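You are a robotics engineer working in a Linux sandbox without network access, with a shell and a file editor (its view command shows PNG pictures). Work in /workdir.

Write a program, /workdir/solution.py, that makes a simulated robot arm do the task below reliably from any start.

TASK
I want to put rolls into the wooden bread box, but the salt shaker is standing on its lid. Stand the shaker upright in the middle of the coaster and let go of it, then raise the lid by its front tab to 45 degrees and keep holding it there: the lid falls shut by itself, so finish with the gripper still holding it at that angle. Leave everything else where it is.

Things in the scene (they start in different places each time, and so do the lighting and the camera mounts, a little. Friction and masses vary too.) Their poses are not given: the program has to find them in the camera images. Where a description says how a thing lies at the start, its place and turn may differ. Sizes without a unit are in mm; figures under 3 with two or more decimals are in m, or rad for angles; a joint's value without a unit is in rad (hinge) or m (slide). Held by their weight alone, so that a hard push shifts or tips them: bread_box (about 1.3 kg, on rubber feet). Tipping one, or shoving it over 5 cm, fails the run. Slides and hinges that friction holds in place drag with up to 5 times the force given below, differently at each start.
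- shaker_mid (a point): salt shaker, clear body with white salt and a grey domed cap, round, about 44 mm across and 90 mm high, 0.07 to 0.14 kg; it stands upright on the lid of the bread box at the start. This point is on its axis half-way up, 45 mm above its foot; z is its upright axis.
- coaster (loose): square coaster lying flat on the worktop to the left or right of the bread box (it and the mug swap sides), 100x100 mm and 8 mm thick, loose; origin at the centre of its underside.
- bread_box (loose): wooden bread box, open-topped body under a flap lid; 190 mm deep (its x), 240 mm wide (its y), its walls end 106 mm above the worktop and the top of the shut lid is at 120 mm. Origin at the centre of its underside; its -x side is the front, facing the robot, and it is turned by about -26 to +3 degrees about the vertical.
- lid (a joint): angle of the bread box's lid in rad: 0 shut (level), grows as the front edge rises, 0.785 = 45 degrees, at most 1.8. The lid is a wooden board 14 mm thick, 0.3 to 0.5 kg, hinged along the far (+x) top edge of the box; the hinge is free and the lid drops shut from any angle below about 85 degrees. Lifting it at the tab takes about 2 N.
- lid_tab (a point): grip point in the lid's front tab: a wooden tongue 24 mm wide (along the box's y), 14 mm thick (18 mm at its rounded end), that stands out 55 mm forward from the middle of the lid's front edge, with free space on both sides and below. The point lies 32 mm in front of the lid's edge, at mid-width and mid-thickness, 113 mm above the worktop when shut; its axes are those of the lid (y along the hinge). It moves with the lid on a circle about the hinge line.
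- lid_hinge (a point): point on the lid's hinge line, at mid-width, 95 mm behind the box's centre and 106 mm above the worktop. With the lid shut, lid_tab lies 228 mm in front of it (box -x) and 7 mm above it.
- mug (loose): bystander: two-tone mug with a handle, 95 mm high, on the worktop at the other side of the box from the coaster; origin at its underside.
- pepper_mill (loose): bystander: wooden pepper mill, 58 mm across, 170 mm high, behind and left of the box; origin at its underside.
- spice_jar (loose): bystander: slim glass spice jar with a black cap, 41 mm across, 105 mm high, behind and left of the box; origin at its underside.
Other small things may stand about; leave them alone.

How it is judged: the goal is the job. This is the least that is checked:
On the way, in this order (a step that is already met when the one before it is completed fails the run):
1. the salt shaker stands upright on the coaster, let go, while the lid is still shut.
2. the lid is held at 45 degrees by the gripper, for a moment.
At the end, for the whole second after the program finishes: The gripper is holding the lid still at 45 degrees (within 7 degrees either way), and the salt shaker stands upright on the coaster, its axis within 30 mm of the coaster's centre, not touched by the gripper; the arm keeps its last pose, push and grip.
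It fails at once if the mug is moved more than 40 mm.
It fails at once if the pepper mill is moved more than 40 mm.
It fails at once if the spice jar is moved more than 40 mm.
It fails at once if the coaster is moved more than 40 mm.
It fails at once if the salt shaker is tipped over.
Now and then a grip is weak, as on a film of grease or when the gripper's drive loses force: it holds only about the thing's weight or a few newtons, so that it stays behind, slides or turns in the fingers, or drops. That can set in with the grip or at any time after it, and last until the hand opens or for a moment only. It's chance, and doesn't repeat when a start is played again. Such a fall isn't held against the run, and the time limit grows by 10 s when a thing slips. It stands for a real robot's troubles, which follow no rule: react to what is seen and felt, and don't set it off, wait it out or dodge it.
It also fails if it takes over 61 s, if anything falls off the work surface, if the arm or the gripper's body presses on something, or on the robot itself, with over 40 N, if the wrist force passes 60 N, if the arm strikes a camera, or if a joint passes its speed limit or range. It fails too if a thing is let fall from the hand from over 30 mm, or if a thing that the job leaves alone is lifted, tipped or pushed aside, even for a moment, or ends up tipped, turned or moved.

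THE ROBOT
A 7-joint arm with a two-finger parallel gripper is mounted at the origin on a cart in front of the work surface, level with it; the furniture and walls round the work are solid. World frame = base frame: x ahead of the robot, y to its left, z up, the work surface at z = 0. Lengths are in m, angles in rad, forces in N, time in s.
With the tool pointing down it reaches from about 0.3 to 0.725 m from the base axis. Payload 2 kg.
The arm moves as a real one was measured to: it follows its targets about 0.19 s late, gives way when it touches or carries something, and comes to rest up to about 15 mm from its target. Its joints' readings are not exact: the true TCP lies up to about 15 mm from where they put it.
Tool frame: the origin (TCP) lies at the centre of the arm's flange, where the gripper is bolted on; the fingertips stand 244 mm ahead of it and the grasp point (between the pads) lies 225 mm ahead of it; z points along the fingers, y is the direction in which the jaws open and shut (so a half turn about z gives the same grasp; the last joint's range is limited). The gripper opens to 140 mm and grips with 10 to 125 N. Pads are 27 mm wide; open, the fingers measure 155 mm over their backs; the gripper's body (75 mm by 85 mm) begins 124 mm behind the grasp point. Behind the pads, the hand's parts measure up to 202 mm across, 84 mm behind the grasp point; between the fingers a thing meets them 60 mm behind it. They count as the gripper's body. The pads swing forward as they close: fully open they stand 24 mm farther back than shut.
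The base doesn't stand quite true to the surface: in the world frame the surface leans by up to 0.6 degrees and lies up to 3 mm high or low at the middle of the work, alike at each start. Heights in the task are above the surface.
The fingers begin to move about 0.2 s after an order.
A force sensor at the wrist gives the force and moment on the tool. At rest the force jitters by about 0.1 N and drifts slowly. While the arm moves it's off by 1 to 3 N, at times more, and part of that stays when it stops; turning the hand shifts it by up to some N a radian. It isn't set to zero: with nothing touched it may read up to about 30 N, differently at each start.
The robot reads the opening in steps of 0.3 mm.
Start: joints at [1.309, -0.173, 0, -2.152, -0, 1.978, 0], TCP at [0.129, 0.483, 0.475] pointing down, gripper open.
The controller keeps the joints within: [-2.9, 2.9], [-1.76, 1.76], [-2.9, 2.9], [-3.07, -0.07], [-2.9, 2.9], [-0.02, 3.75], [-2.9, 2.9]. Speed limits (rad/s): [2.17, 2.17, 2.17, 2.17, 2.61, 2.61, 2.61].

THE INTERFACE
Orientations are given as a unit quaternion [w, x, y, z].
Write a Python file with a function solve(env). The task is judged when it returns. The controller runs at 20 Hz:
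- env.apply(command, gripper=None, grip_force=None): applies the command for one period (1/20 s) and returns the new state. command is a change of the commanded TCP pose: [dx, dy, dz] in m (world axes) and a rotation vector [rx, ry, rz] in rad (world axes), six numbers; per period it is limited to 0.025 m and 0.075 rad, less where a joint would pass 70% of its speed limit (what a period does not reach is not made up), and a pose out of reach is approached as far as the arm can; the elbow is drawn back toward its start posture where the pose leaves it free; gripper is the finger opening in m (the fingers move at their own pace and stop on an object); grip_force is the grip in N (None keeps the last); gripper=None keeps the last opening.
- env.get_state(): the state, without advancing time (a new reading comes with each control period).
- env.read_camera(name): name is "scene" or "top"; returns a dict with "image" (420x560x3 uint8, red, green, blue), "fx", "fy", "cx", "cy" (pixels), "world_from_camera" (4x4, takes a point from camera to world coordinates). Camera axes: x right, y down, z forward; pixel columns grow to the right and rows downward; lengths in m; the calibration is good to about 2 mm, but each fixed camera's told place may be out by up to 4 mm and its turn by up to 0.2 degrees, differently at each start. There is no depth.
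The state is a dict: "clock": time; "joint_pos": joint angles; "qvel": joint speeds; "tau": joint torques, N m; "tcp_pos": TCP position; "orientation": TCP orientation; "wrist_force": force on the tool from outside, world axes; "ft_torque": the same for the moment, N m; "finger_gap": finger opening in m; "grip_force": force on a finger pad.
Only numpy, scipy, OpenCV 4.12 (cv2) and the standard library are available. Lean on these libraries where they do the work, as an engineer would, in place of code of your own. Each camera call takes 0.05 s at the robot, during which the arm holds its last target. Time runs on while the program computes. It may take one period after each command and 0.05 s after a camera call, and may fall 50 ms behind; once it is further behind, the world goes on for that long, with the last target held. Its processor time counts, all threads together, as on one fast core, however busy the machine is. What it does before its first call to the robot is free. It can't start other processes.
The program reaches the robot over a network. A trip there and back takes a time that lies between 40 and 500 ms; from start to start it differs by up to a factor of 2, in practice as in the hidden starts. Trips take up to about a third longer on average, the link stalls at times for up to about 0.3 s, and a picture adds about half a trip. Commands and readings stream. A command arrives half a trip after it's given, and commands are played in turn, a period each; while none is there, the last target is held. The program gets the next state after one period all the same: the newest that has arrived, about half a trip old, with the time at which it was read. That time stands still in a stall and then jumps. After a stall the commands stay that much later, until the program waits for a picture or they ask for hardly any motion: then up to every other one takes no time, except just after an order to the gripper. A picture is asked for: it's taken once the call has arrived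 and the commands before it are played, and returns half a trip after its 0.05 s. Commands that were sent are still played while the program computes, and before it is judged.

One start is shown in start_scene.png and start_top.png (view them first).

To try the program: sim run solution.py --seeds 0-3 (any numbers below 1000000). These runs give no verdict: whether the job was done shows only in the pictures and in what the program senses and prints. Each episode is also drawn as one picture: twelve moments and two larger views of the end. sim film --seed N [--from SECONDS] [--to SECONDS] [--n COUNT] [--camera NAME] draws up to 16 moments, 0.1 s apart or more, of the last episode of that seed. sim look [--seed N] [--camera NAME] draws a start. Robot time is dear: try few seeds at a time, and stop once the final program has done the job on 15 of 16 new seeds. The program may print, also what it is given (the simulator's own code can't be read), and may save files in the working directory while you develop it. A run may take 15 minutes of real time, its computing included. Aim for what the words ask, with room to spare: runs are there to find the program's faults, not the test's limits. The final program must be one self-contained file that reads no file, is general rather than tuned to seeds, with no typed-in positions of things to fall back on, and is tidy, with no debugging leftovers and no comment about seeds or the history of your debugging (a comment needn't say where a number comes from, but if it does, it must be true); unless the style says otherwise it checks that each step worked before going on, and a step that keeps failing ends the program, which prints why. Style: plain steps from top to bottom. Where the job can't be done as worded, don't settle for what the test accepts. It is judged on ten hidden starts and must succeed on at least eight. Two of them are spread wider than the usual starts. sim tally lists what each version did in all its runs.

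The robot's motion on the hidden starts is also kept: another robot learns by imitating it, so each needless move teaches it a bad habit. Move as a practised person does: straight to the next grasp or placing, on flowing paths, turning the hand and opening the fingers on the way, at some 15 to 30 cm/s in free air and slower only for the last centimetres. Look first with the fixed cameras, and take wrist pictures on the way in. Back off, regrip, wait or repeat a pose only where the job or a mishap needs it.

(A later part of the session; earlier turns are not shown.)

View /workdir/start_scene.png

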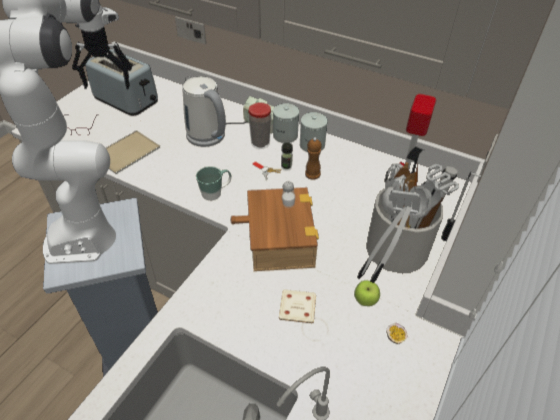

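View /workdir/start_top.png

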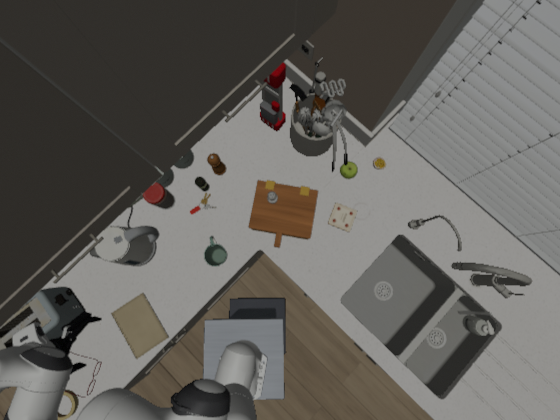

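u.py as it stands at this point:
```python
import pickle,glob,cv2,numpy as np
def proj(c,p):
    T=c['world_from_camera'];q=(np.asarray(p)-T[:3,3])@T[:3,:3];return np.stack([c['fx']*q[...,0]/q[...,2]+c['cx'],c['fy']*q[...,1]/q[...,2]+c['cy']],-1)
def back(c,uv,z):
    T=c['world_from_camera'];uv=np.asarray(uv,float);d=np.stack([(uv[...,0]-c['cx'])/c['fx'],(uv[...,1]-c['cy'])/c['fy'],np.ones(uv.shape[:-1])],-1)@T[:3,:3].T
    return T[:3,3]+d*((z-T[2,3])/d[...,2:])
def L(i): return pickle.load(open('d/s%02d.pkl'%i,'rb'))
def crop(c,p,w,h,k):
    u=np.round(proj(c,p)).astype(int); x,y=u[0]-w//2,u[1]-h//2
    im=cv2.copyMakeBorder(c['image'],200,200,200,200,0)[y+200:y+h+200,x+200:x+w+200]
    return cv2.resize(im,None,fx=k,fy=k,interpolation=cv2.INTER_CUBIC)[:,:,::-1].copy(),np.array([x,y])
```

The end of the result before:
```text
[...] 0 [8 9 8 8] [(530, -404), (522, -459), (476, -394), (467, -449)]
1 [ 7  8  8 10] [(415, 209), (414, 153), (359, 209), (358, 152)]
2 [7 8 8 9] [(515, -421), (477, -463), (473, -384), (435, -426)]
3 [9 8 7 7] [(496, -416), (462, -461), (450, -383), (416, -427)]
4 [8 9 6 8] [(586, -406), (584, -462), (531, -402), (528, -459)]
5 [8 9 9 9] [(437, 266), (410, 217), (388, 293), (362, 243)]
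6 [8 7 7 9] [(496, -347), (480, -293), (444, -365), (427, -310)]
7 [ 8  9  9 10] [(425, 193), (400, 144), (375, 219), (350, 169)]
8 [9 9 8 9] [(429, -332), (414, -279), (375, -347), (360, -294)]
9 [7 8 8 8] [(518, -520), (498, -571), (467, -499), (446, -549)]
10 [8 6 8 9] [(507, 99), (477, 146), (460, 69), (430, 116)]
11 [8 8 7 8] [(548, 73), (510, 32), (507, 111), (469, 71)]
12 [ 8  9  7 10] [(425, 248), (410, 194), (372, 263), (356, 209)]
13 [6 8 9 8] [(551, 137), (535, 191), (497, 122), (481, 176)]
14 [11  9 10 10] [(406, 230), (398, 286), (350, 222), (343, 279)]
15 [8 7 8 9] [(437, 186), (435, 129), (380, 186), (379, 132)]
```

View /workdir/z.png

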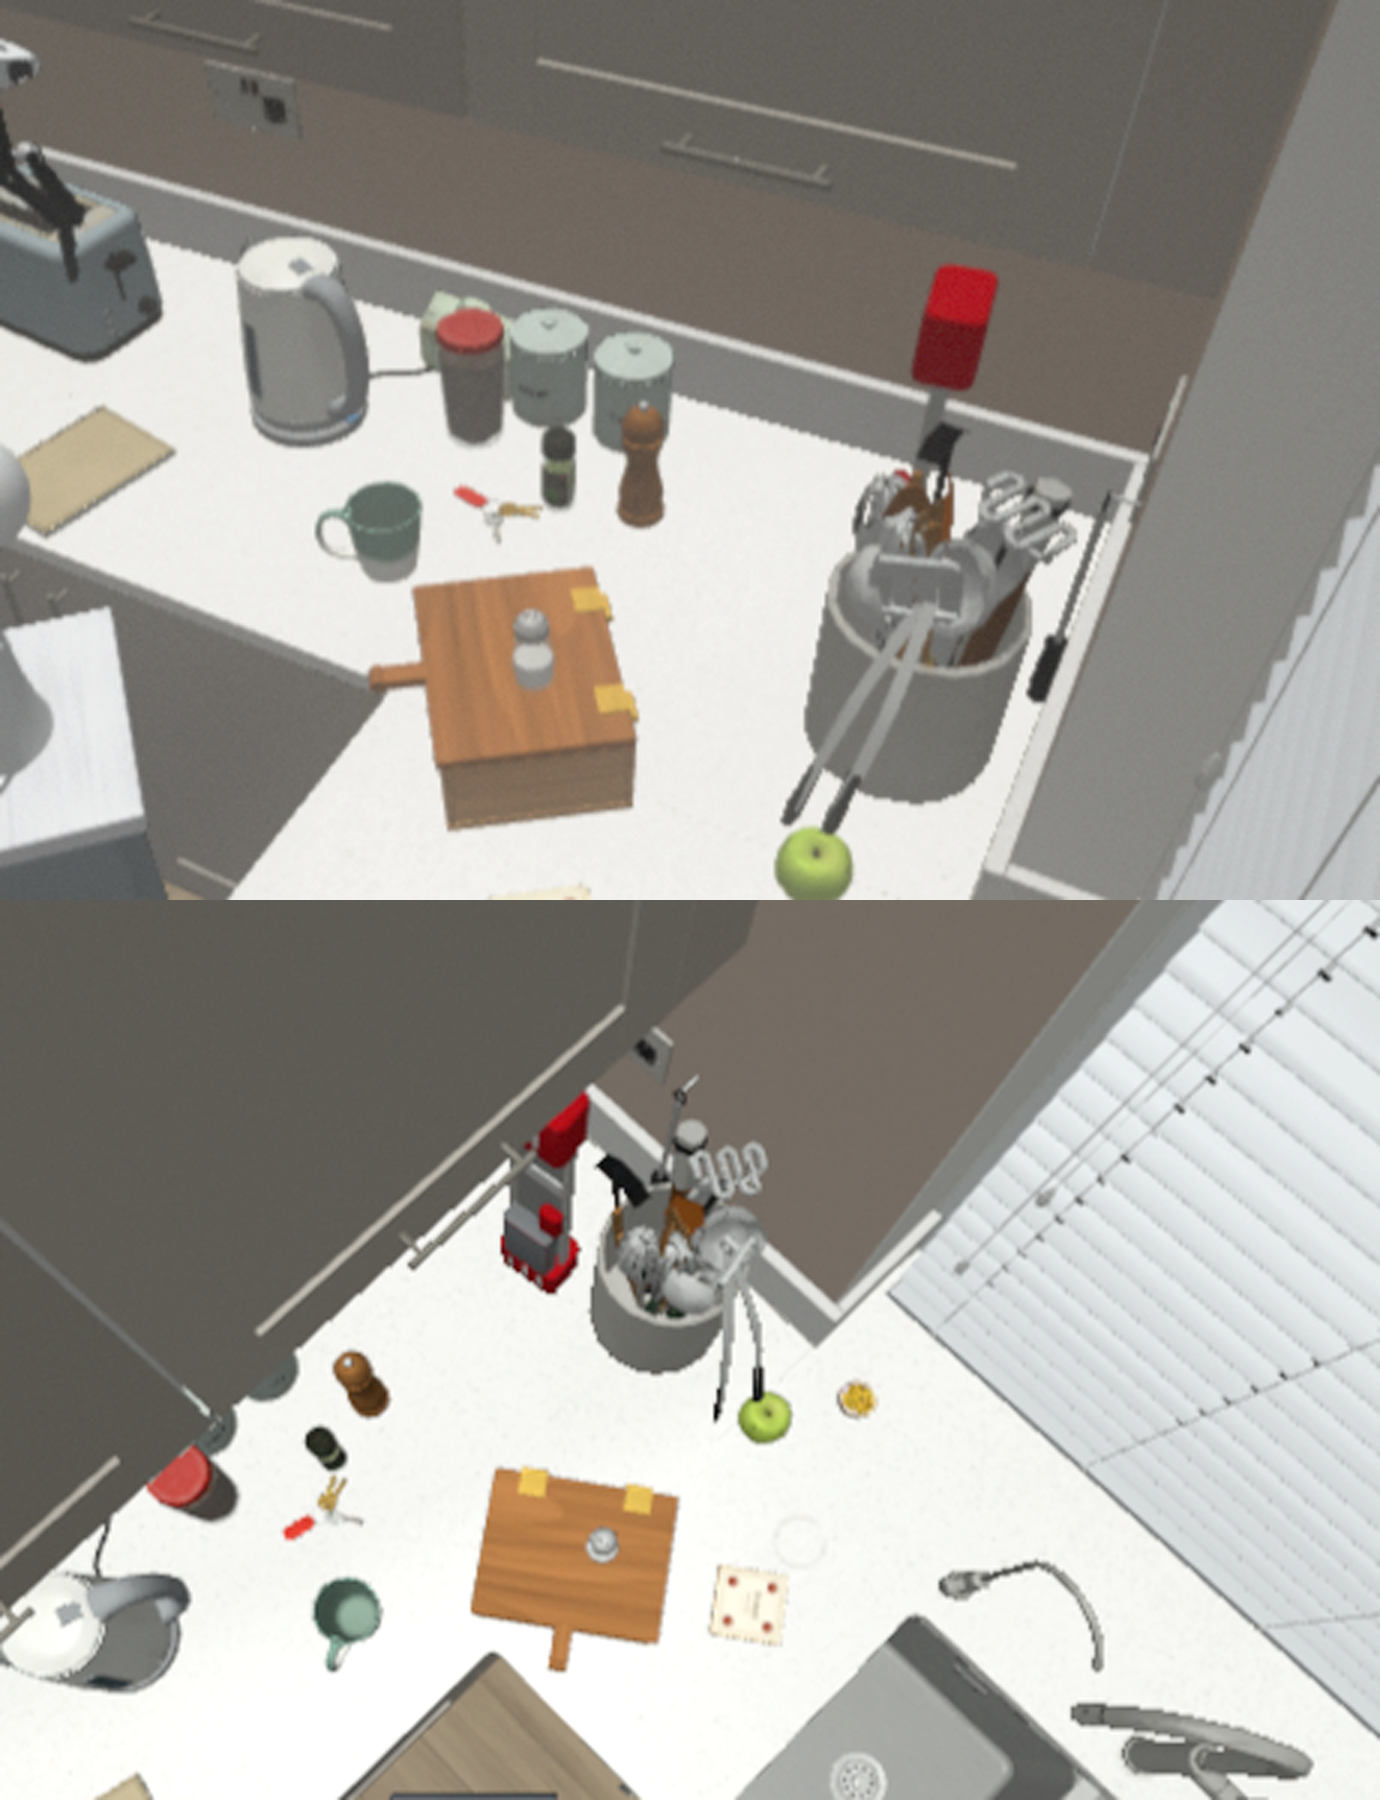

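```bash
cd /workdir; cat > t5.py <<'E'
from u import *
from scipy.optimize import least_squares
d=L(0)
def tri(a,b):
    a=np.array(a)/3+[100,0]-.33;b=(np.array(b)-[0,900])/3+[100,0]-.33
    r=least_squares(lambda p:np.r_[proj(d['scene'],p)-a,proj(d['top'],p)-b],[.6,0,.3]);print(r.x.round(3),r.fun.round(1))
tri((664,147),(412,1266));tri((829,183),(535,1153));tri((538,61),(258,1333));tri((1015,166),(623,1008))
tri((790,820),(718,1418));tri((830,830),(757,1398));tri((300,265),(68,1613));tri((643,403),(345,1362));tri((258,48),(30,1613))
print(back(d['top'],np.array([[945,1585-900],[1040,1565-900]])/3+[100,0],.2))
E
python3 t5.py
```

```text
[ 0.743 -0.016  0.565] [-0.  0.  0. -0.]
[ 0.853 -0.126  0.568] [ 0.1 -0.1 -0.   0.1]
[0.665 0.109 0.603] [-0.  0.  0. -0.]
[ 0.977 -0.205  0.601] [-0.1  0.1  0.  -0.1]
[ 0.763 -0.386  0.03 ] [-0.1  0.   0.  -0.1]
[ 0.779 -0.434  0.068] [ 0.2 -0.1 -0.   0.3]
[0.458 0.413 0.253] [ 0.4 -0.1 -0.   0.4]
[0.792 0.12  0.175] [ 0.2 -0.1 -0.   0.2]
[0.43  0.296 0.571] [-0.5  0.1  0.  -0.5]
[[ 0.50109593 -0.62414369  0.2       ]
 [ 0.52594639 -0.74109611  0.2       ]]
```

```bash
cd /workdir; cat > solution.py <<'E'
"""Move the salt shaker from the bread box's lid to the coaster, then hold the lid open at 45 degrees.

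Things are found by fitting their shapes to the two fixed cameras' pictures. The same cameras also
watch the fingers, which gives the error of the arm's own readings. Lengths are in m, angles in rad.
"""
import itertools
from collections import deque

import cv2
import numpy as np
from scipy.ndimage import convolve1d
from scipy.optimize import least_squares
from scipy.spatial.distance import pdist
from scipy.spatial.transform import Rotation

cv2.setNumThreads(1)

UP = np.array([0.0, 0.0, 1.0])
PERIOD = 0.05
TRIES = 3
ZOOM = 3                                    # pictures are enlarged this much for sub-pixel fits

LID_TOP = 0.120
COASTER_TOP = 0.008
COASTER_DOTS = 0.056                        # side of the square of red dots on the coaster
HINGE = np.array([0.095, 0.0, 0.106])       # in the box's frame
TAB_POINT = np.array([-0.133, 0.0, 0.113])
TAB_WIDTH = 0.024
SHAKER_WIDTH = 0.044
SHAKER_GRIP_HEIGHT = 0.036                  # the body is widest here
LID_GOAL = np.radians(45)

GRASP_POINT = np.array([0.0, 0.0, 0.225])   # in the tool frame
ARM_LINKS = [(0, 0.333, 0), (0, 0, -90), (0, 0.316, 90), (0.0825, 0, 90),
             (-0.0825, 0.384, -90), (0, 0, 90), (0.088, 0.107, 90)]   # modified DH: a, d, alpha
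CUPBOARD_NORMAL = np.array([0.707, 0.707, 0.0])   # front of the wall cupboards, at wrist height
CUPBOARD_DISTANCE = 0.545

FAST, NEAR, CREEP = 0.26, 0.12, 0.03        # m/s
TURN_RATE = 1.0                             # rad/s


class StepFailed(Exception):
    """The job can't go on; the message says why."""


# ---------------------------------------------------------------- shapes (lists of convex parts)

def block(xs, ys, zs):
    return np.array(list(itertools.product(xs, ys, zs)))


def lathe(*profile):
    """Points on a round part with the given (radius, height) profile."""
    a = np.linspace(0, 2 * np.pi, 16, endpoint=False)
    return np.vstack([np.c_[r * np.cos(a), r * np.sin(a), np.full(len(a), z)] for r, z in profile])


BODY = block((-0.095, 0.095), (-0.120, 0.120), (0.003, 0.106))
BOARD = block((-0.101, 0.095), (-0.120, 0.120), (0.106, 0.120))
TAB = block((-0.156, -0.095), (-0.012, 0.012), (0.106, 0.120))
SHAKER = [lathe((0.019, 0.0), (0.022, 0.036), (0.014, 0.056)),
          lathe((0.018, 0.064), (0.018, 0.076), (0.013, 0.086), (0.005, 0.090))]


def about(axis, angle):
    return Rotation.from_euler(axis, angle)


def on_box(box, points):
    """World place of points given in the frame of the box (x, y, yaw)."""
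    return about("z", box[2]).apply(points) + [box[0], box[1], 0]


def on_lid(box, angle, points):
    """World place of points of the lid, given in the box's frame with the lid shut."""
    return on_box(box, about("y", angle).apply(points - HINGE) + HINGE)


def box_shape(box, angle=0.0):
    return [on_box(box, BODY), on_lid(box, angle, BOARD), on_lid(box, angle, TAB)]


def shaker_shape(foot):
    return [part + foot for part in SHAKER]


def hand_turn(state):
    return Rotation.from_quat(state["orientation"], scalar_first=True)


def hand_shape(state):
    """The two finger pads and the linkage behind them, where the arm's readings put them."""
    half = state["finger_gap"] / 2
    tip = 0.244 - 0.024 * (half / 0.07) ** 2.4
    pad = np.vstack([block((-0.0135, 0.0135), (half, half + 0.0075), [tip]),
                     block((-0.0135, 0.0135), (half, half + 0.012), [tip - 0.065])])
    link = np.vstack([block((-0.02, 0.02), (half - 0.003, half + 0.036), [tip - 0.055]),
                      block((-0.02, 0.02), (0, 0.065), [0.06])])
    return [[hand_turn(state).apply(part * [1, side, 1]) + state["tcp_pos"] for side in (-1, 1)]
            for part in (pad, link)]


# ---------------------------------------------------------------- pictures

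def project(cam, points):
    pose = cam["world_from_camera"]
    p = (np.asarray(points) - pose[:3, 3]) @ pose[:3, :3]
    return p[..., :2] / p[..., 2:] * [cam["fx"], cam["fy"]] + [cam["cx"], cam["cy"]]


def on_plane(cam, pixels, z):
    """World points at height z that the pixels show."""
    pose = cam["world_from_camera"]
    xy = (np.asarray(pixels, float) - [cam["cx"], cam["cy"]]) / [cam["fx"], cam["fy"]]
    rays = xy @ pose[:3, :2].T + pose[:3, 2]
    return pose[:3, 3] + rays * (z - pose[2, 3]) / rays[..., 2:]


class Window:
    """An enlarged cut-out of a camera's view round a shape."""

    def __init__(self, cam, shape, margin):
        pixels = project(cam, np.vstack(shape))
        self.cam = cam
        self.corner = pixels.min(0).astype(int) - margin
        self.size = pixels.max(0).astype(int) + margin + 1 - self.corner

    def cut(self, cam):
        patch = cv2.getRectSubPix(cam["image"], self.size, self.corner + (self.size - 1) / 2)
        return cv2.resize(patch, None, fx=ZOOM, fy=ZOOM)

    def draw(self, shape):
        mask = np.zeros(self.size[::-1] * ZOOM, np.uint8)
        for part in shape:
            corners = (project(self.cam, part) - self.corner + 0.5) * ZOOM - 0.5
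            cv2.fillConvexPoly(mask, cv2.convexHull((corners * 16).astype(np.int32)), 1, shift=4)
        return mask

    def pixels(self, mask):
        return (np.argwhere(mask)[:, ::-1] + 0.5) / ZOOM - 0.5 + self.corner

    def match(self, evidence, shape, ignore, reach):
        """Pixel shift that best lays the shape over positive evidence, and the score (at most 1)."""
        inside = self.draw(shape)
        rim = cv2.dilate(inside, np.ones((6 * ZOOM + 1, 6 * ZOOM + 1))) > (inside | self.draw(ignore))
        r = reach * ZOOM
        template = (inside.astype(np.float32) - rim)[r:-r, r:-r].copy()
        _, score, _, at = cv2.minMaxLoc(cv2.matchTemplate(evidence.astype(np.float32), template, cv2.TM_CCORR))
        return (np.array(at) - r) / ZOOM, score / abs(template).sum()


def wood_mask(image, saturation=80):
    return cv2.inRange(cv2.cvtColor(image, cv2.COLOR_RGB2HSV), (5, saturation, 25), (27, 255, 255))


def wood_edges(cam, shape, margin):
    window = Window(cam, shape, margin)
    cross = cv2.getStructuringElement(cv2.MORPH_CROSS, (3, 3))
    return window.pixels(cv2.morphologyEx(wood_mask(window.cut(cam)), cv2.MORPH_GRADIENT, cross))[::3]


def outline_distance(cam, shape, pixels):
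    """Signed distance of the pixels from the shape's outline, positive outside."""
    distances = []
    for part in shape:
        corners = project(cam, part)
        hull = corners[cv2.convexHull(corners.astype(np.float32), returnPoints=False).ravel()]
        sides = np.roll(hull, -1, 0) - hull
        normals = sides[:, ::-1] * [1, -1] / np.linalg.norm(sides, axis=1, keepdims=True)
        distances.append((pixels @ normals.T - (hull * normals).sum(1)).max(1))
    return np.min(distances, 0)


def fit_outline(cams, shape_at, guess, what):
    """Refine a shape's pose so that its outline runs along the borders of the wood in the pictures."""
    edges = [wood_edges(cam, shape_at(guess), 6) for cam in cams]
    for gate in (4.0, 1.5):
        near = [e[abs(outline_distance(cam, shape_at(guess), e)) < gate] for cam, e in zip(cams, edges)]
        if sum(map(len, near)) < 20:
            raise StepFailed(f"the outline of the {what} doesn't show in the pictures")

        def misfit(pose):
            shape = shape_at(pose)
            return np.concatenate([outline_distance(cam, shape, e) for cam, e in zip(cams, near)])

        guess = least_squares(misfit, guess, loss="cauchy", f_scale=gate / 3, x_scale=0.003,
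                              ftol=1e-3, max_nfev=12).x
    return guess


def find_box(top):
    """Pose (x, y, yaw) of the wooden rectangle that has the lid's size."""
    wood = wood_mask(top["image"], saturation=105)
    found = []
    for contour in cv2.findContours(wood, cv2.RETR_EXTERNAL, cv2.CHAIN_APPROX_SIMPLE)[0]:
        if cv2.contourArea(contour) < 1000:
            continue
        blob = cv2.drawContours(np.zeros_like(wood), [contour], -1, 255, cv2.FILLED)
        blob = cv2.morphologyEx(blob, cv2.MORPH_OPEN, cv2.getStructuringElement(cv2.MORPH_ELLIPSE, (13, 13)))
        if blob.any():
            xy = on_plane(top, np.argwhere(blob)[:, ::-1], LID_TOP)[:, :2]
            centre, size, degrees = cv2.minAreaRect(xy.astype(np.float32))
            yaw = np.radians((degrees + 90 * (size[0] > size[1]) + 90) % 180 - 90)
            found.append((abs(np.sort(size) - np.ptp(BOARD, axis=0)[:2]).max(), [*centre, yaw]))
    if not found or min(found)[0] > 0.04:
        raise StepFailed("the bread box doesn't show in the top picture")
    return fit_outline([top], box_shape, min(found)[1], "bread box")


def find_shaker_on_lid(top, scene, box):
    """Foot of the shaker: the one patch on the lid that is not wood."""
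    lid = [on_box(box, block((-0.093, 0.087), (-0.112, 0.112), [LID_TOP]))]
    window = Window(top, lid, 2)
    patch = window.draw(lid) & (wood_mask(window.cut(top)) == 0)
    patch = cv2.morphologyEx(patch, cv2.MORPH_OPEN, np.ones((4 * ZOOM + 1, 4 * ZOOM + 1)))
    count, labels, stats, _ = cv2.connectedComponentsWithStats(patch)
    if count < 2:
        raise StepFailed("the salt shaker doesn't show on the lid")
    largest = labels == 1 + stats[1:, cv2.CC_STAT_AREA].argmax()
    guess = on_plane(top, window.pixels(largest).mean(0), LID_TOP + 0.05)[:2]
    xy = fit_outline([top, scene], lambda xy: shaker_shape([*xy, LID_TOP]), guess, "salt shaker")
    return np.array([*xy, LID_TOP])


def find_coaster(cams, box):
    """Middle of the coaster's top: the centre of its square of four red dots."""
    square = COASTER_DOTS * np.sqrt([1, 1, 1, 1, 2, 2])
    for cam in cams:
        image = cam["image"].astype(np.float32)
        red = (image[..., 0] - image[..., 1]) / (image.mean(2) + 20) > 0.15
        _, _, stats, centres = cv2.connectedComponentsWithStats(red.astype(np.uint8))
        dots = on_plane(cam, centres[(stats[:, cv2.CC_STAT_AREA] >= 3) & (stats[:, cv2.CC_STAT_AREA] < 45)], COASTER_TOP)
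        dots = dots[np.linalg.norm(dots[:, :2] - box[:2], axis=1) < 0.65]
        for dot in dots:
            nearest = dots[np.argsort(np.linalg.norm(dots - dot, axis=1))[:6]]
            for four in itertools.combinations(nearest, 4):
                if abs(np.sort(pdist(four)) - square).max() < 0.007:
                    return np.mean(four, 0)
    raise StepFailed("the coaster doesn't show in the pictures")


def finger_shift(cam, background, state):
    """Pixels by which the black fingers are seen off their read place, or None if they don't show."""
    pads, links = hand_shape(state)
    window = Window(cam, pads, 13)
    now = window.cut(cam).astype(np.float32)
    changed = np.linalg.norm(now - window.cut(background), axis=2)
    if not (changed > 40).any():
        return None
    unlike_black = np.linalg.norm(now - np.percentile(now.max(2)[changed > 40], 15), axis=2)
    shift, score = window.match((changed - unlike_black) / (changed + unlike_black + 30), pads, links, 9)
    return shift if score > 0.42 else None


def standing_shaker(scene, background, foot):
    """Foot of the shaker if it is seen upright near the given place, else None."""
    shape = shaker_shape(foot)
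    window = Window(scene, shape, 16)
    now, before = window.cut(scene).astype(np.float32), window.cut(background)
    evidence = np.clip(np.linalg.norm(now - before, axis=2) / 20 - 1, -1, 1)
    evidence[now.max(2) < 0.4 * np.median(before)] = -0.5      # the black fingers
    shift, score = window.match(evidence, shape, [], 12)
    print("shaker score", score)
    return on_plane(scene, project(scene, foot) + shift, foot[2]) if score > 0.5 else None


def lid_angle(scene, box):
    """The angle at which most of the lid's outline lies on borders of the wood."""
    angles = np.radians(np.arange(0, 62, 2))
    edges = wood_edges(scene, box_shape(box) + box_shape(box, angles[-1]), 6)[::2]
    edges = edges[outline_distance(scene, [on_box(box, BODY)], edges) > 1.5]
    support = [np.exp(-outline_distance(scene, box_shape(box, a)[1:], edges) ** 2 / 3).sum() for a in angles]
    return fit_outline([scene], lambda a: box_shape(box, a[0]), [angles[np.argmax(support)]], "lid")[0]


class Cameras:
    """The two fixed cameras, with their told places shifted so that both agree on the box."""

    def __init__(self, env):
        self.env = env
        self.first = {name: env.read_camera(name) for name in ("top", "scene")}
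        seen = {"top": find_box(self.first["top"])}
        seen["scene"] = fit_outline([self.first["scene"]], box_shape, seen["top"], "bread box")
        self.box = np.r_[(2 * seen["top"][:2] + seen["scene"][:2]) / 3, seen["top"][2]]
        for name, cam in self.first.items():
            cam["world_from_camera"] = np.array(cam["world_from_camera"])
            cam["world_from_camera"][:2, 3] += (self.box - seen[name])[:2]

    def look(self, name):
        return dict(self.first[name], image=self.env.read_camera(name)["image"])


# ---------------------------------------------------------------- the arm

def error_basis(state):
    """How the grasp point moves with a typical error of each joint reading and of the base's place."""
    point = state["tcp_pos"] + hand_turn(state).apply(GRASP_POINT)
    origin, frame, columns = np.zeros(3), np.eye(3), []
    for (a, d, alpha), q in zip(ARM_LINKS, state["joint_pos"]):
        origin = origin + frame[:, 0] * a
        frame = frame @ Rotation.from_euler("XZ", [np.radians(alpha), q]).as_matrix()
        origin = origin + frame[:, 2] * d
        columns.append(0.006 * np.cross(frame[:, 2], point - origin))
    return np.c_[np.transpose(columns), 0.003 * np.eye(3)]


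class Arm:
    """Leads the grasp point along smooth paths, trimming its commands by where the hand really is."""

    def __init__(self, env):
        self.env = env
        self.state = env.get_state()
        self.errors = np.zeros(10)          # weights of error_basis, learnt from the pictures
        self.information = np.eye(10)
        self.turn = self.sent_turn = hand_turn(self.state)
        self.point = self.seen_point()
        self.sent_tcp = self.state["tcp_pos"]
        self.trim = np.zeros(3)
        self.recent = deque([self.point] * 12, maxlen=12)
        self.opening = self.grip_force = None

    def seen_point(self):
        read = self.state["tcp_pos"] + hand_turn(self.state).apply(GRASP_POINT)
        return read + error_basis(self.state) @ self.errors

    def calibrate(self, cam, background, state):
        """Update the reading errors from a picture of the fingers; False if they don't show in it."""
        shift = finger_shift(cam, background, state)
        if shift is None:
            return False
        point = state["tcp_pos"] + hand_turn(state).apply(GRASP_POINT)
        pixels_per_m = (project(cam, point + 0.001 * np.eye(3)) - project(cam, point)).T / 0.001
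        effect, noise = pixels_per_m @ error_basis(state), 0.6
        self.information += effect.T @ effect / noise ** 2
        change = np.linalg.solve(self.information, effect.T @ (shift - effect @ self.errors) / noise ** 2)
        self.errors += change
        moved = error_basis(self.state) @ change
        self.point, self.trim = self.point + moved, self.trim - moved
        self.recent = deque([p + moved for p in self.recent], maxlen=12)
        return True

    def step(self, point, turn, free=True):
        """One control period. In free air, the hand's distance from its recent path is trimmed away."""
        self.point, self.turn = point, turn
        self.recent.append(point)
        if free:
            path = np.linspace(list(self.recent)[:-4], list(self.recent)[1:-3], 8).reshape(-1, 3)
            off = path - self.seen_point()
            self.trim = np.clip(self.trim + 0.1 * off[np.linalg.norm(off, axis=1).argmin()], -0.035, 0.035)
        tcp = point + self.trim - turn.apply(GRASP_POINT)
        command = np.r_[tcp - self.sent_tcp, (turn * self.sent_turn.inv()).as_rotvec()]
        command /= max(1, np.linalg.norm(command[:3]) / 0.024, np.linalg.norm(command[3:]) / 0.07)
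        self.sent_tcp = self.sent_tcp + command[:3]
        self.sent_turn = Rotation.from_rotvec(command[3:]) * self.sent_turn
        self.state = self.env.apply(command, gripper=self.opening, grip_force=self.grip_force)

    def hold(self, periods, free=True):
        for _ in range(periods):
            self.step(self.point, self.turn, free)

    def path(self, legs):
        """Poses, one per period, through legs of (point, turn, speed), with corners and ends rounded."""
        knots, times = [np.r_[self.point, 0, 0, 0]], [0.0]
        for point, turn, speed in legs:
            knots.append(np.r_[point, (turn * self.turn.inv()).as_rotvec()])
            leg = knots[-1] - knots[-2]
            times.append(times[-1] + max(np.linalg.norm(leg[:3]) / speed, np.linalg.norm(leg[3:]) / TURN_RATE, 1e-3))
        ramp = np.hanning(11)
        clock = np.arange(-3 * PERIOD, times[-1] + 5 * PERIOD, PERIOD)
        poses = np.transpose([np.interp(clock, times, column) for column in np.transpose(knots)])
        poses = convolve1d(poses, ramp / ramp.sum(), axis=0, mode="nearest")
        return [(pose[:3], Rotation.from_rotvec(pose[3:]) * self.turn) for pose in poses]

    def move(self, legs, until=lambda: False):
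        """Follow the legs; True if `until` cut the move short."""
        for point, turn in self.path(legs):
            self.step(point, turn)
            if until():
                return True
        return False

    def settle(self):
        for _ in range(12):
            if np.linalg.norm(self.seen_point() - self.point) < 0.003:
                break
            self.hold(1)

    def close(self, force):
        """Close the fingers until they stop, and return the gap."""
        self.opening, self.grip_force = 0.0, force
        gaps = [self.gap]
        for _ in range(30):
            self.hold(1, free=False)
            gaps.append(self.gap)
            if len(gaps) > 3 and gaps[-1] < gaps[0] - 0.005 and gaps[-3] - gaps[-1] < 0.0005 and self.state["grip_force"] > 1:
                break
        return self.gap

    def open(self, gap):
        self.opening = gap
        for _ in range(25):
            self.hold(1, free=False)
            if self.gap > gap - 0.008:
                break

    @property
    def gap(self):
        return self.state["finger_gap"]

    @property
    def force(self):
        return self.state["wrist_force"]


# ---------------------------------------------------------------- the steps

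def hand_down(yaw, lean):
    """Tool pointing down, jaws across the heading `yaw`, the wrist leaning along that heading."""
    return about("z", yaw) * about("y", lean) * about("x", np.pi)


def shaker_turn(box, foot, coaster):
    """One hand pose for picking and placing: jaws clear of the box, wrist clear of the cupboards."""
    outline = [cv2.convexHull(part[:, :2].astype(np.float32)) for part in box_shape(box)[1:]]
    knuckles = block(np.linspace(-0.075, 0.075, 5), (-0.02, 0.02), [0])

    def cost(jaws):
        points = about("z", jaws).apply(knuckles) + coaster
        room = min(-cv2.pointPolygonTest(hull, p[:2], True) for hull in outline for p in points)
        return abs(jaws + 0.2) + 50 * max(0, 0.04 - room)       # the scene camera sees between jaws near -0.2

    yaw = min(np.arange(-1.0, 0.65, 0.1), key=cost) + np.pi / 2
    crowding = max(foot @ CUPBOARD_NORMAL, coaster @ CUPBOARD_NORMAL) + 0.12 - CUPBOARD_DISTANCE
    gain = 0.38 * max(about("z", yaw).apply([1, 0, 0]) @ CUPBOARD_NORMAL, 0.3)
    return hand_down(yaw, -np.clip(crowding / gain, 0, 0.25))


def solve(env):
    cameras = Cameras(env)
    box, first = cameras.box, cameras.first
    foot = find_shaker_on_lid(first["top"], first["scene"], box)
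    coaster = find_coaster(first.values(), box)
    arm = Arm(env)
    start = arm.state
    turn = shaker_turn(box, foot, coaster)
    print(box.round(3), foot.round(3), coaster.round(3))
    grip = foot + SHAKER_GRIP_HEIGHT * UP
    back = -turn.apply(UP)
    arm.opening = 0.085
    arm.move([(grip + 0.11 * back, turn, FAST)])
    arm.hold(3)
    scene = cameras.look("scene")
    state = env.get_state()
    top = cameras.look("top")
    print(arm.calibrate(first["top"], top, start), arm.calibrate(first["scene"], scene, start),
          arm.calibrate(scene, first["scene"], state), error_basis(state) @ arm.errors)
    arm.move([(grip + 0.07 * back, turn, NEAR), (grip + 0.02 * back, turn, 0.18), (grip, turn, 0.08)])
    arm.settle()
    print("gap", arm.close(40), arm.seen_point() - grip)
    down = coaster + SHAKER_GRIP_HEIGHT * UP
    arm.move([(grip + 0.06 * UP, turn, NEAR), (np.r_[down[:2], grip[2] + 0.04], turn, FAST),
              (down + 0.04 * UP, turn, 0.2), (down + 0.01 * UP, turn, 0.08)])
    f0 = arm.force[2]
    print("touch", arm.move([(down - 0.015 * UP, turn, CREEP)], until=lambda: arm.force[2] - f0 > 3), arm.seen_point() - down)
    arm.open(0.08)
    scene = cameras.look("scene")
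    print(standing_shaker(scene, first["scene"], coaster), coaster)
    tilt = 0.3
    tab = on_box(box, TAB_POINT)
    t0 = hand_down(box[2], -tilt)
    b0 = -t0.apply(UP)
    arm.move([(down + 0.13 * back, turn, 0.2), (tab + 0.07 * b0, t0, FAST), (tab - 0.006 * b0, t0, NEAR)])
    arm.settle()
    print("gap", arm.close(40), arm.seen_point() - tab)
    p0 = about("z", -box[2]).apply(arm.point - [box[0], box[1], 0])
    for point, turn in arm.path([(on_lid(box, a, p0), hand_down(box[2], a - tilt), NEAR) for a in np.linspace(0, LID_GOAL, 10)[1:]]):
        arm.step(point, turn, False)
    arm.hold(6, False)
    print("lid", np.degrees(lid_angle(cameras.look("scene"), box)), arm.seen_point() - arm.point)
E
cat > harness.py <<'E'

import pickle as _pk, time as _tm
_solve = solve
class _Env:
    def __init__(s, e): s.e=e; s.log=[]; s.pics=[]
    def apply(s, c, gripper=None, grip_force=None):
        st=s.e.apply(c, gripper=gripper, grip_force=grip_force); s.log.append((np.array(c),gripper,st)); return st
    def get_state(s): return s.e.get_state()
    def read_camera(s, n):
        c=s.e.read_camera(n); s.pics.append((n,len(s.log),dict(c),s.e.get_state())); return c
def solve(env):
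    e=_Env(env)
    try: _solve(e)
    finally:
        n='d/r_%d.pkl'%(_tm.time()*1000%1e9); _pk.dump((e.log,e.pics),open(n,'wb')); print(n)
E
cat > show.py <<'E'
import sys,pickle,numpy as np
from scipy.spatial.transform import Rotation as R
log,pics=pickle.load(open(sys.argv[1],'rb'));a,b,n=[float(x) for x in sys.argv[2:5]]
P=pics[0][3]['tcp_pos'].copy();Q=R.from_quat(pics[0][3]['orientation'],scalar_first=True);f0=pics[0][3]['wrist_force']
for k,(c,g,s) in enumerate(log):
    P=P+c[:3];Q=R.from_rotvec(c[3:])*Q;G=s['tcp_pos']+R.from_quat(s['orientation'],scalar_first=True).apply([0,0,.225])
    if a<=s['clock']<=b and k%n==0: print('%.2f'%s['clock'],(G*1e3).round().astype(int),((P+Q.apply([0,0,.225])-G)*1e3).round().astype(int),(s['wrist_force']-f0).round(1),g,'%.1f %.1f'%(s['finger_gap']*1e3,s['grip_force']))
E
cat solution.py harness.py > dev.py; sim run dev.py --seeds 0,1
```

```text
seed 0: ran (18.52 s)
  peaks (forces smoothed over 0.04 s; joint_speed as a share of its limit): {'wrist_N': 7.07, 'joint_speed': 0.57}
  printed:
    [ 0.557 -0.175 -0.161] [ 0.557 -0.209  0.12 ] [ 0.498 -0.423  0.008]
    True True True [-8.17261776e-05  7.00040981e-03  4.04513269e-04]
    gap 0.0395 [0.00011824 0.00319489 0.0001572 ]
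    touch True [ 0.00102251  0.0025105  -0.00164555]
    shaker score 0.774251
    [ 0.49626096 -0.42468438  0.008     ] [ 0.49785077 -0.42285076  0.008     ]
    gap 0.022751999999999998 [ 2.64328854e-03 -6.95915238e-05 -8.41396233e-04]
    lid 45.20272406052739 [-0.00220578 -0.00320241  0.00174357]
    d/r_215687075.pkl
seed 1: ran (18.31 s)
  peaks (forces smoothed over 0.04 s; joint_speed as a share of its limit): {'wrist_N': 8.21, 'joint_speed': 0.57}
  printed:
    [ 0.594 -0.1    0.232] [ 0.637 -0.079  0.12 ] [0.388 0.182 0.008]
    True True True [-0.00493247  0.00892757 -0.00094742]
    gap 0.039816 [-0.00129381  0.00026631  0.00020506]
    touch True [ 1.16838592e-03  8.44579521e-05 -1.13762592e-03]
    shaker score 0.7529127
    [0.3882916  0.17613041 0.008     ] [0.38812924 0.18172049 0.008     ]
    gap 0.022751999999999998 [ 0.00581246  0.00073939 -0.0037114 ]
    lid 43.92898156471832 [-5.92664095e-06 -2.12427118e-03 -1.74118441e-03]
    d/r_215690299.pkl
seed 0 drawn, picture: /workdir/pics/film_20_0.png
seed 1 drawn, picture: /workdir/pics/film_20_1.png
2 run
```

View /workdir/pics/film_20_1.png

```bash
cd /workdir; python3 show.py d/r_215690299.pkl 0 20 2
```

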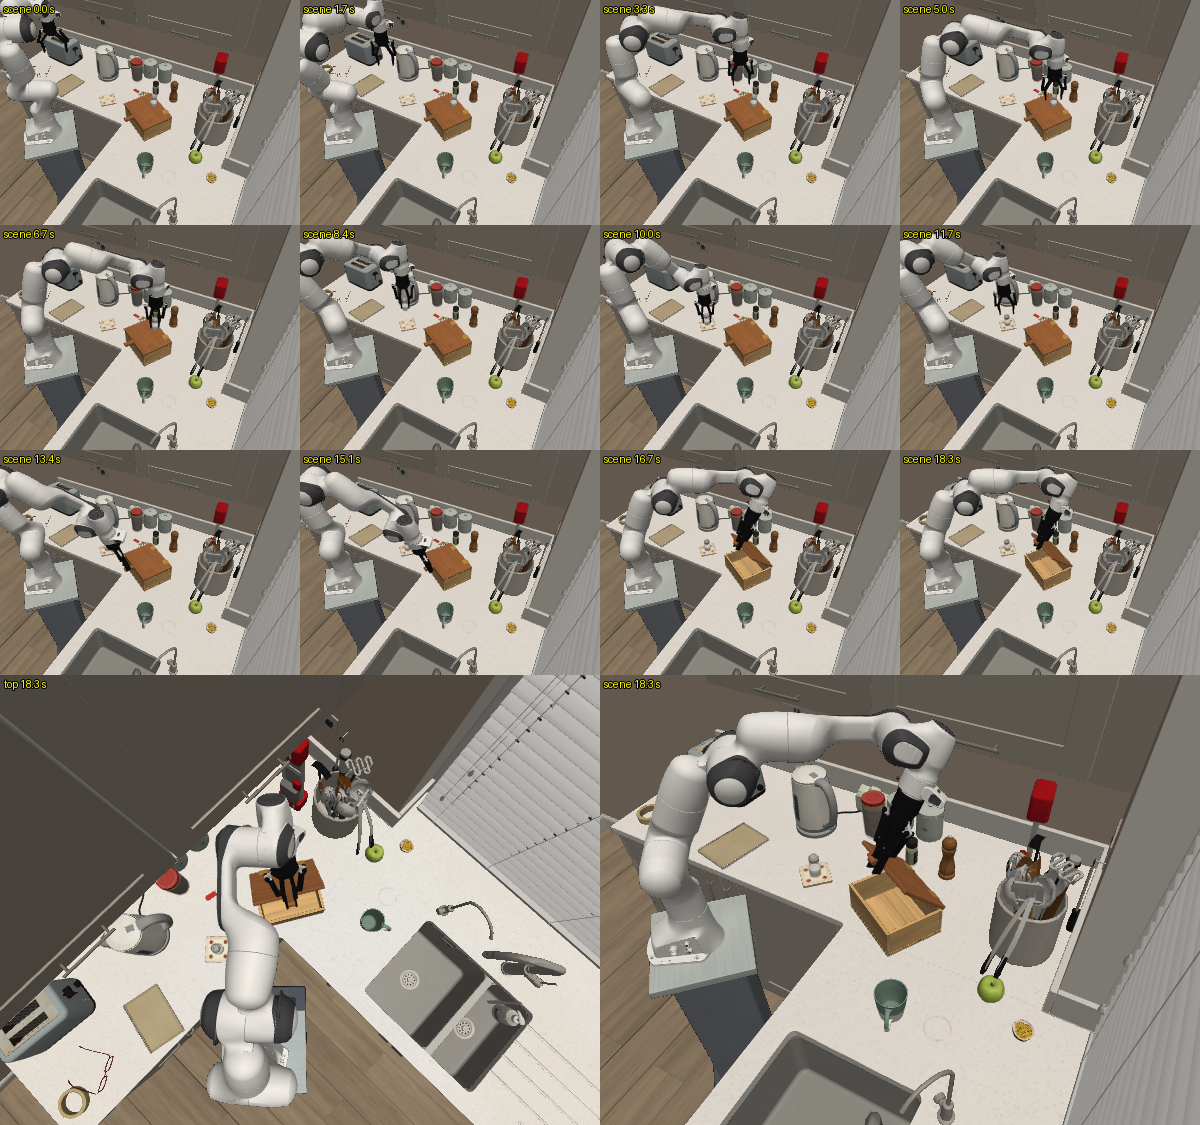

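```text
0.29 [130 483 251] [0 0 0] [-0.2 -0.  -0.1] 0.085 140.0 0.0
0.39 [130 483 251] [ 3 -3  0] [-0.2  0.1 -0.1] 0.085 140.0 0.0
0.49 [130 483 251] [ 11 -13   0] [-0.4  0.1 -0.1] 0.085 140.0 0.0
0.59 [131 483 251] [ 25 -29   1] [-0.9  0.5 -0.3] 0.085 119.8 0.0
0.69 [137 480 250] [ 36 -45   2] [-1.3  1.7 -1.3] 0.085 94.8 0.0
0.79 [149 471 249] [ 41 -56   4] [-1.4  1.7 -0.3] 0.085 85.0 0.0
0.89 [168 456 249] [ 39 -61   5] [-0.5  0.6 -0.2] 0.085 85.0 0.0
0.99 [188 437 250] [ 34 -63   5] [0.4 0.1 0.1] 0.085 85.0 0.0
1.09 [207 416 251] [ 30 -63   5] [-1.3  1.2  0.1] 0.085 85.0 0.0
1.19 [225 395 253] [ 29 -63   4] [-0.5  0.3 -1. ] 0.085 85.0 0.0
1.29 [240 373 255] [ 29 -62   3] [-0.2  0.   1.7] 0.085 85.0 0.0
1.39 [255 351 256] [ 30 -60   2] [ 1.2  1.  -0.4] 0.085 85.0 0.0
1.49 [271 330 257] [ 31 -59   1] [-0.4  0.8  0.6] 0.085 85.0 0.0
1.59 [287 309 257] [ 32 -57   1] [-1.4  2.4 -1.4] 0.085 85.0 0.0
1.69 [303 288 258] [ 33 -55   1] [-0.6 -0.3 -0.4] 0.085 85.0 0.0
1.79 [320 268 258] [ 35 -54   1] [-1.9  1.6  0.7] 0.085 85.0 0.0
1.89 [336 247 257] [ 36 -53   2] [-0.4  0.2  1.7] 0.085 85.0 0.0
1.99 [351 226 256] [ 40 -50   4] [-0.2  0.6 -0.5] 0.085 85.0 0.0
2.09 [365 206 256] [ 44 -48   5] [ 0.7  0.4 -1.1] 0.085 85.0 0.0
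2.19 [380 186 257] [ 48 -46   4] [ 1.3  2.1 -1.3] 0.085 85.0 0.0
2.29 [397 168 259] [ 51 -45   3] [1.4 0.9 1.1] 0.085 85.0 0.0
2.39 [414 149 261] [ 53 -44   1] [0.6 1.  1.2] 0.085 85.0 0.0
2.49 [433 130 263] [ 54 -42   0] [ 0.6  1.2 -0.1] 0.085 85.0 0.0
2.59 [451 110 264] [ 54 -40  -1] [ 0.2  1.7 -0. ] 0.085 85.0 0.0
2.69 [470  91 264] [ 55 -40  -2] [-0.  -0.5  0.9] 0.085 85.0 0.0
2.79 [488  74 264] [ 56 -40  -2] [-0.4  0.5  1.7] 0.085 85.0 0.0
2.89 [506  57 265] [ 56 -41  -2] [-0.8  1.2  0.3] 0.085 85.0 0.0
2.99 [525  39 265] [ 55 -43  -2] [-1.3  0.  -0.5] 0.085 85.0 0.0
3.09 [545  21 265] [ 53 -44  -2] [-0.6  0.4 -2.2] 0.085 85.0 0.0
3.19 [565   3 265] [ 50 -45  -2] [ 1.1 -0.  -1.7] 0.085 85.0 0.0
3.29 [584 -16 265] [ 46 -43  -2] [ 0.9  1.7 -1.4] 0.085 85.0 0.0
3.39 [601 -35 265] [ 38 -34  -2] [ 0.6 -0.9 -0.2] 0.085 85.0 0.0
3.49 [616 -54 265] [ 26 -19  -2] [ 0.3 -1.1 -1.4] 0.085 85.0 0.0
3.59 [628 -69 264] [14 -5 -1] [ 0.6 -0.8 -1.6] 0.085 85.0 0.0
3.69 [636 -78 262] [6 4 1] [-0.1 -1.1 -1. ] 0.085 85.0 0.0
4.06 [644 -75 261] [-2  1  3] [ 0.2  0.8 -0. ] 0.085 85.0 0.0
4.16 [644 -75 262] [-3  0  2] [-0.1  0.4 -0.1] 0.085 85.0 0.0
4.26 [644 -75 262] [-4 -2 -3] [-0.   0.1 -0.1] 0.085 85.0 0.0
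4.36 [644 -75 261] [ -5  -6 -12] [0.  0.8 0.1] 0.085 85.0 0.0
4.46 [644 -75 260] [ -4  -9 -23] [-0.1  0.4  0.5] 0.085 85.0 0.0
4.56 [642 -77 255] [ -2 -10 -32] [0.6 0.5 1.4] 0.085 85.0 0.0
4.66 [640 -80 246] [  0  -9 -39] [ 0.9 -0.3  0.4] 0.085 85.0 0.0
4.76 [639 -83 234] [  0  -6 -43] [ 0.6 -0.8  0.7] 0.085 85.0 0.0
4.86 [640 -86 218] [  0  -4 -40] [0.6 0.7 0.4] 0.085 85.0 0.0
4.96 [640 -87 200] [  0  -3 -32] [-1.3 -1.3 -0.5] 0.085 85.0 0.0
5.06 [639 -87 184] [  1  -3 -22] [-1.5  0.4 -0.7] 0.085 85.0 0.0
5.16 [639 -87 172] [  2  -3 -13] [-0.1 -0.7 -0.4] 0.085 85.0 0.0
5.26 [639 -87 163] [ 2 -4 -5] [-0.1  1.3 -2.1] 0.085 85.0 0.0
5.36 [639 -87 159] [ 3 -4 -1] [ 0.  -0.1 -0.5] 0.085 85.0 0.0
5.46 [639 -87 159] [ 3 -4  0] [0.  0.2 0.3] 0.085 85.0 0.0
5.56 [640 -87 158] [ 3 -4  0] [0.6 0.2 0.2] 0.0 85.0 0.0
5.66 [640 -87 158] [ 3 -4  0] [-0.2  0.2  0.1] 0.0 85.0 0.0
5.76 [640 -88 157] [ 3 -4  1] [-0.3  0.4 -0. ] 0.0 85.0 0.0
5.86 [640 -88 157] [ 3 -4  1] [ 0.   0.  -0.1] 0.0 64.8 0.0
5.96 [640 -88 156] [ 3 -3  2] [-3.7  1.  10.9] 0.0 40.1 28.5
6.06 [640 -88 157] [ 2 -3  1] [-0.6 -0.  -1.3] 0.0 39.8 39.4
6.16 [640 -88 157] [ 2 -4  2] [-0.3  0.4  1.4] 0.0 39.8 39.6
6.26 [640 -88 157] [ 3 -4  6] [-0.7  0.6  1.4] 0.0 39.8 39.6
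6.36 [640 -88 157] [ 3 -4 14] [-0.8  0.6  0.2] 0.0 39.8 39.5
6.46 [641 -88 157] [ 3 -3 25] [-0.7  0.4 -1.8] 0.0 39.8 39.4
6.56 [643 -89 160] [ 1 -3 34] [-0.1  1.  -1.9] 0.0 39.8 39.4
6.66 [647 -89 167] [-5 -1 39] [-0.1 -0.3 -2.3] 0.0 39.8 39.4
6.76 [648 -89 178] [-13   5  35] [ 0.6 -0.1 -1.1] 0.0 39.8 39.4
6.86 [648 -88 191] [-26  17  25] [ 1.   1.2 -1.4] 0.0 39.8 39.4
6.96 [646 -85 202] [-42  32  13] [-1.   0.2 -0.3] 0.0 39.8 39.4
7.06 [641 -77 209] [-56  41   4] [ 1.5 -1.2 -0.8] 0.0 39.8 39.4
7.16 [628 -62 211] [-62  44   1] [-0.1  2.  -0.9] 0.0 39.8 39.4
7.26 [609 -43 210] [-62  43   2] [ 0.2 -1.2 -1.8] 0.0 39.8 39.4
7.36 [589 -23 209] [-61  41   2] [-2.2  0.1 -0.4] 0.0 39.8 39.4
7.46 [569  -3 208] [-60  39   2] [1.2 0.1 0.4] 0.0 39.8 39.4
7.56 [549  16 208] [-58  38   2] [-0.7 -0.3 -1.9] 0.0 39.8 39.4
7.66 [528  35 207] [-56  38   1] [-1.3 -1.3 -0.5] 0.0 39.8 39.4
7.76 [508  53 206] [-54  38   0] [ 0.2 -2.2  1.3] 0.0 39.8 39.4
7.86 [488  71 205] [-52  40   0] [-1.   0.8 -1.9] 0.0 39.8 39.4
7.96 [469  88 204] [-50  42  -1] [ 1.3  1.7 -0.3] 0.0 39.8 39.4
8.06 [451 105 203] [-47  43  -2] [-1.4  3.1 -1.3] 0.0 39.8 39.4
8.16 [433 123 201] [-39  38  -9] [ 1.5 -0.1 -1.7] 0.0 39.8 39.4
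8.26 [416 141 198] [-26  26 -22] [-1.   0.6 -0.9] 0.0 39.8 39.4
8.36 [403 156 193] [-13  13 -36] [-1.8  1.5 -0.5] 0.0 39.8 39.4
8.46 [396 165 183] [ -4   6 -45] [-0.1  2.1 -1. ] 0.0 39.8 39.4
8.56 [393 168 168] [ -1   5 -50] [-0.9  1.7 -1.1] 0.0 39.8 39.4
8.66 [392 167 150] [  1   7 -49] [-1.2  0.4 -1.8] 0.0 39.8 39.4
8.76 [392 167 130] [  1   9 -43] [ 1.2 -0.  -1.7] 0.0 39.8 39.4
8.86 [392 168 111] [  2   9 -34] [-0.  -1.2 -0.9] 0.0 39.8 39.4
8.96 [391 170  94] [  3   9 -25] [-0.8  0.4 -2.3] 0.0 39.8 39.4
9.06 [391 173  81] [  4   7 -19] [ 1.3 -0.2 -2.6] 0.0 39.8 39.4
9.16 [391 176  72] [  5   5 -13] [ 0.1  0.4 -1. ] 0.0 39.8 39.4
9.26 [392 178  65] [ 5  3 -6] [ 0.4  1.  -1.3] 0.0 39.8 39.4
9.36 [392 179  61] [ 6  1 -2] [-0.1  0.1 -1.6] 0.0 39.8 39.4
9.46 [392 179  58] [7 1 0] [ 0.1  0.6 -2.1] 0.0 39.8 39.4
9.56 [392 178  57] [ 7  1 -1] [ 0.4  0.6 -1.1] 0.0 39.8 39.4
9.66 [393 177  57] [ 7  1 -3] [-0.   0.1 -1. ] 0.0 39.8 39.4
9.76 [394 177  57] [ 7  2 -7] [ 0.1  0.4 -0.5] 0.0 39.8 39.4
9.86 [394 176  56] [ 6  2 -9] [ 0.   0.2 -0.8] 0.0 39.8 39.4
9.96 [395 176  54] [  5   2 -10] [-0.4  0.2 -1.3] 0.0 39.8 39.4
10.06 [396 176  50] [ 5  2 -9] [ 0.7  0.6 -0.8] 0.0 39.8 39.4
10.16 [396 176  47] [ 4  2 -9] [ 0.1  0.  -0.6] 0.0 39.8 39.4
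10.26 [396 176  43] [ 4  2 -8] [-2.6 -2.9 17. ] 0.0 39.8 41.1
10.36 [398 176  43] [ 2  2 -8] [-0.8 -0.4  4.7] 0.08 39.8 39.9
10.46 [398 176  43] [ 2  2 -8] [-0.8 -0.1  4.6] 0.08 39.8 39.8
10.56 [398 177  43] [ 2  1 -8] [0.2 0.1 0.1] 0.08 47.7 0.0
10.66 [398 177  41] [ 2  1 -6] [-0.1  0.2  0.1] 0.08 72.4 0.0
10.89 [397 177  37] [ 2  1 -2] [ 0.4  0.5 -0.2] 0.08 79.9 0.0
10.99 [397 177  37] [2 1 4] [ 0.7  0.3 -0.2] 0.08 79.9 0.0
11.09 [397 177  37] [ 2  1 17] [ 0.4  0.2 -0.1] 0.08 79.9 0.0
11.19 [398 177  37] [ 1  0 35] [-0.1  0.5 -0.4] 0.08 79.9 0.0
11.29 [400 178  41] [-2 -1 51] [ 0.   0.6 -1.2] 0.08 79.9 0.0
11.39 [402 178  53] [-5 -2 60] [ 0.7 -0.2 -2.4] 0.08 79.9 0.0
11.49 [403 179  71] [-8 -2 62] [ 0.4 -0.1 -1.7] 0.08 79.9 0.0
11.59 [404 179  93] [-10  -4  59] [-1.4  0.8 -0.4] 0.08 79.9 0.0
11.69 [404 178 115] [-10 -11  51] [-0.7  0.4 -1.3] 0.08 79.9 0.0
11.79 [403 177 137] [ -8 -27  37] [0.9 1.6 0.6] 0.08 79.9 0.0
11.89 [403 172 155] [ -5 -46  21] [-0.6  2.9  2.5] 0.08 79.9 0.0
11.99 [405 162 168] [ -4 -61   9] [0.8 0.4 0.7] 0.08 79.9 0.0
12.09 [409 143 174] [ -5 -67   3] [ 1.8  1.9 -1.4] 0.08 79.9 0.0
12.19 [410 115 176] [ -3 -66   2] [-1.7  1.7  1.8] 0.08 79.9 0.0
12.29 [411  86 176] [ -1 -62   2] [ 0.5 -0.7  0.4] 0.08 79.9 0.0
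12.39 [413  58 176] [  2 -60   3] [ 0.6 -1.5  0.1] 0.08 79.9 0.0
12.49 [416  32 176] [  4 -59   3] [-2.5 -0.6  1.2] 0.08 79.9 0.0
12.59 [419   6 177] [  7 -58   3] [-0.   1.1  0. ] 0.08 79.9 0.0
12.69 [422 -20 178] [  9 -58   3] [-2.6 -0.4  1.3] 0.08 79.9 0.0
12.79 [426 -47 179] [ 10 -57   2] [-2.4 -1.7  0.6] 0.08 79.9 0.0
12.89 [430 -72 181] [ 12 -53  -1] [-0.6 -0.6 -0. ] 0.08 79.9 0.0
12.99 [434 -96 183] [ 14 -41  -9] [-0.8 -2.5  0.7] 0.08 79.9 0.0
13.09 [ 437 -117  183] [ 16 -23 -19] [-2.7  1.2 -0.1] 0.08 79.9 0.0
13.19 [ 440 -132  179] [ 18  -7 -28] [-3.4 -0.9  0.7] 0.08 79.9 0.0
13.29 [ 444 -139  172] [ 19   1 -32] [-2.2  0.   0.2] 0.08 79.9 0.0
13.39 [ 449 -140  162] [ 18   3 -33] [-3.2  0.5 -1. ] 0.08 79.9 0.0
13.49 [ 454 -140  150] [ 18   4 -31] [-3.9 -0.9 -0.3] 0.08 79.9 0.0
13.59 [ 458 -138  137] [ 16   2 -26] [-3.1 -1.1 -1.2] 0.08 79.9 0.0
13.69 [ 462 -136  126] [ 14   0 -17] [-1.9 -0.4 -1.7] 0.08 79.9 0.0
13.79 [ 465 -135  116] [12 -2 -7] [-1.8 -0.3 -1.4] 0.08 79.9 0.0
13.89 [ 467 -136  110] [11 -2 -1] [-2.4 -0.7 -1.6] 0.08 79.9 0.0
13.99 [ 468 -136  107] [10 -2  2] [-2.1 -0.  -0.8] 0.08 79.9 0.0
14.09 [ 471 -136  107] [ 8 -2  2] [-2.4  0.1 -0.2] 0.0 79.9 0.0
14.19 [ 473 -136  108] [ 6 -2  1] [-1.7 -0.3  0.5] 0.0 79.9 0.0
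14.29 [ 474 -136  109] [ 5 -2  0] [-2.5  0.5 -0.1] 0.0 79.9 0.0
14.39 [ 474 -136  109] [ 4 -3  0] [-2.6  0.  -0.6] 0.0 59.7 0.0
14.49 [ 474 -136  109] [ 4 -3  0] [-2.7  0.1 -0.4] 0.0 34.8 0.0
14.59 [ 475 -138  110] [ 3  0 -1] [-3.5  0.3  0.6] 0.0 22.8 39.5
14.69 [ 475 -138  110] [ 3  0 -1] [-3.5 -0.   0. ] 0.0 22.8 39.4
14.79 [ 475 -138  110] [3 0 1] [-3.7  0.   0.4] 0.0 22.8 39.4
14.89 [ 475 -138  110] [4 0 7] [-3.7  0.1 -0.3] 0.0 22.8 39.3
14.99 [ 475 -138  110] [ 4  0 17] [-3.8 -0.8 -2.1] 0.0 22.8 39.2
15.09 [ 475 -138  112] [ 6  0 27] [-3.7 -2.3 -2.2] 0.0 22.8 39.4
15.19 [ 475 -138  118] [ 8  1 32] [-4.8 -2.8 -3.7] 0.0 22.8 39.7
15.29 [ 476 -138  130] [ 9  1 32] [-4.2 -2.  -3.5] 0.0 22.8 39.8
15.39 [ 477 -138  143] [11  2 31] [-0.2 -3.6 -3.3] 0.0 22.8 39.7
15.49 [ 479 -138  155] [13  3 30] [-0.6 -3.7 -4.3] 0.0 22.8 39.5
15.59 [ 482 -137  166] [15  3 30] [-1.8 -3.  -4.8] 0.0 22.8 39.5
15.69 [ 485 -137  177] [16  4 30] [-0.8 -2.5 -5.6] 0.0 22.8 39.5
15.79 [ 488 -136  188] [18  4 30] [ 0.1 -2.1 -5.5] 0.0 22.8 39.4
15.89 [ 493 -136  198] [20  5 30] [ 0.  -2.6 -5.6] 0.0 22.8 39.5
15.99 [ 497 -135  209] [22  6 30] [-0.4 -3.  -4.7] 0.0 22.8 39.5
16.09 [ 502 -133  219] [24  6 29] [-1.3 -3.5 -5.3] 0.0 22.8 39.5
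16.19 [ 508 -132  229] [26  7 28] [-0.8 -2.2 -5.3] 0.0 22.8 39.5
16.29 [ 514 -130  238] [26  6 26] [ 0.4 -1.2 -4.3] 0.0 22.8 39.6
16.39 [ 520 -129  247] [22  6 20] [ 0.5 -1.1 -4.3] 0.0 22.8 39.7
16.49 [ 527 -127  255] [17  4 14] [-1.6 -1.7 -2.8] 0.0 22.8 39.9
16.59 [ 531 -126  260] [12  3  8] [-2.9 -0.8 -0.2] 0.0 22.8 40.1
16.69 [ 534 -126  263] [10  3  6] [-3.1 -1.1  1.3] 0.0 22.8 40.3
16.79 [ 536 -125  265] [8 2 4] [-4.  -0.6  0.5] 0.0 22.8 40.3
```

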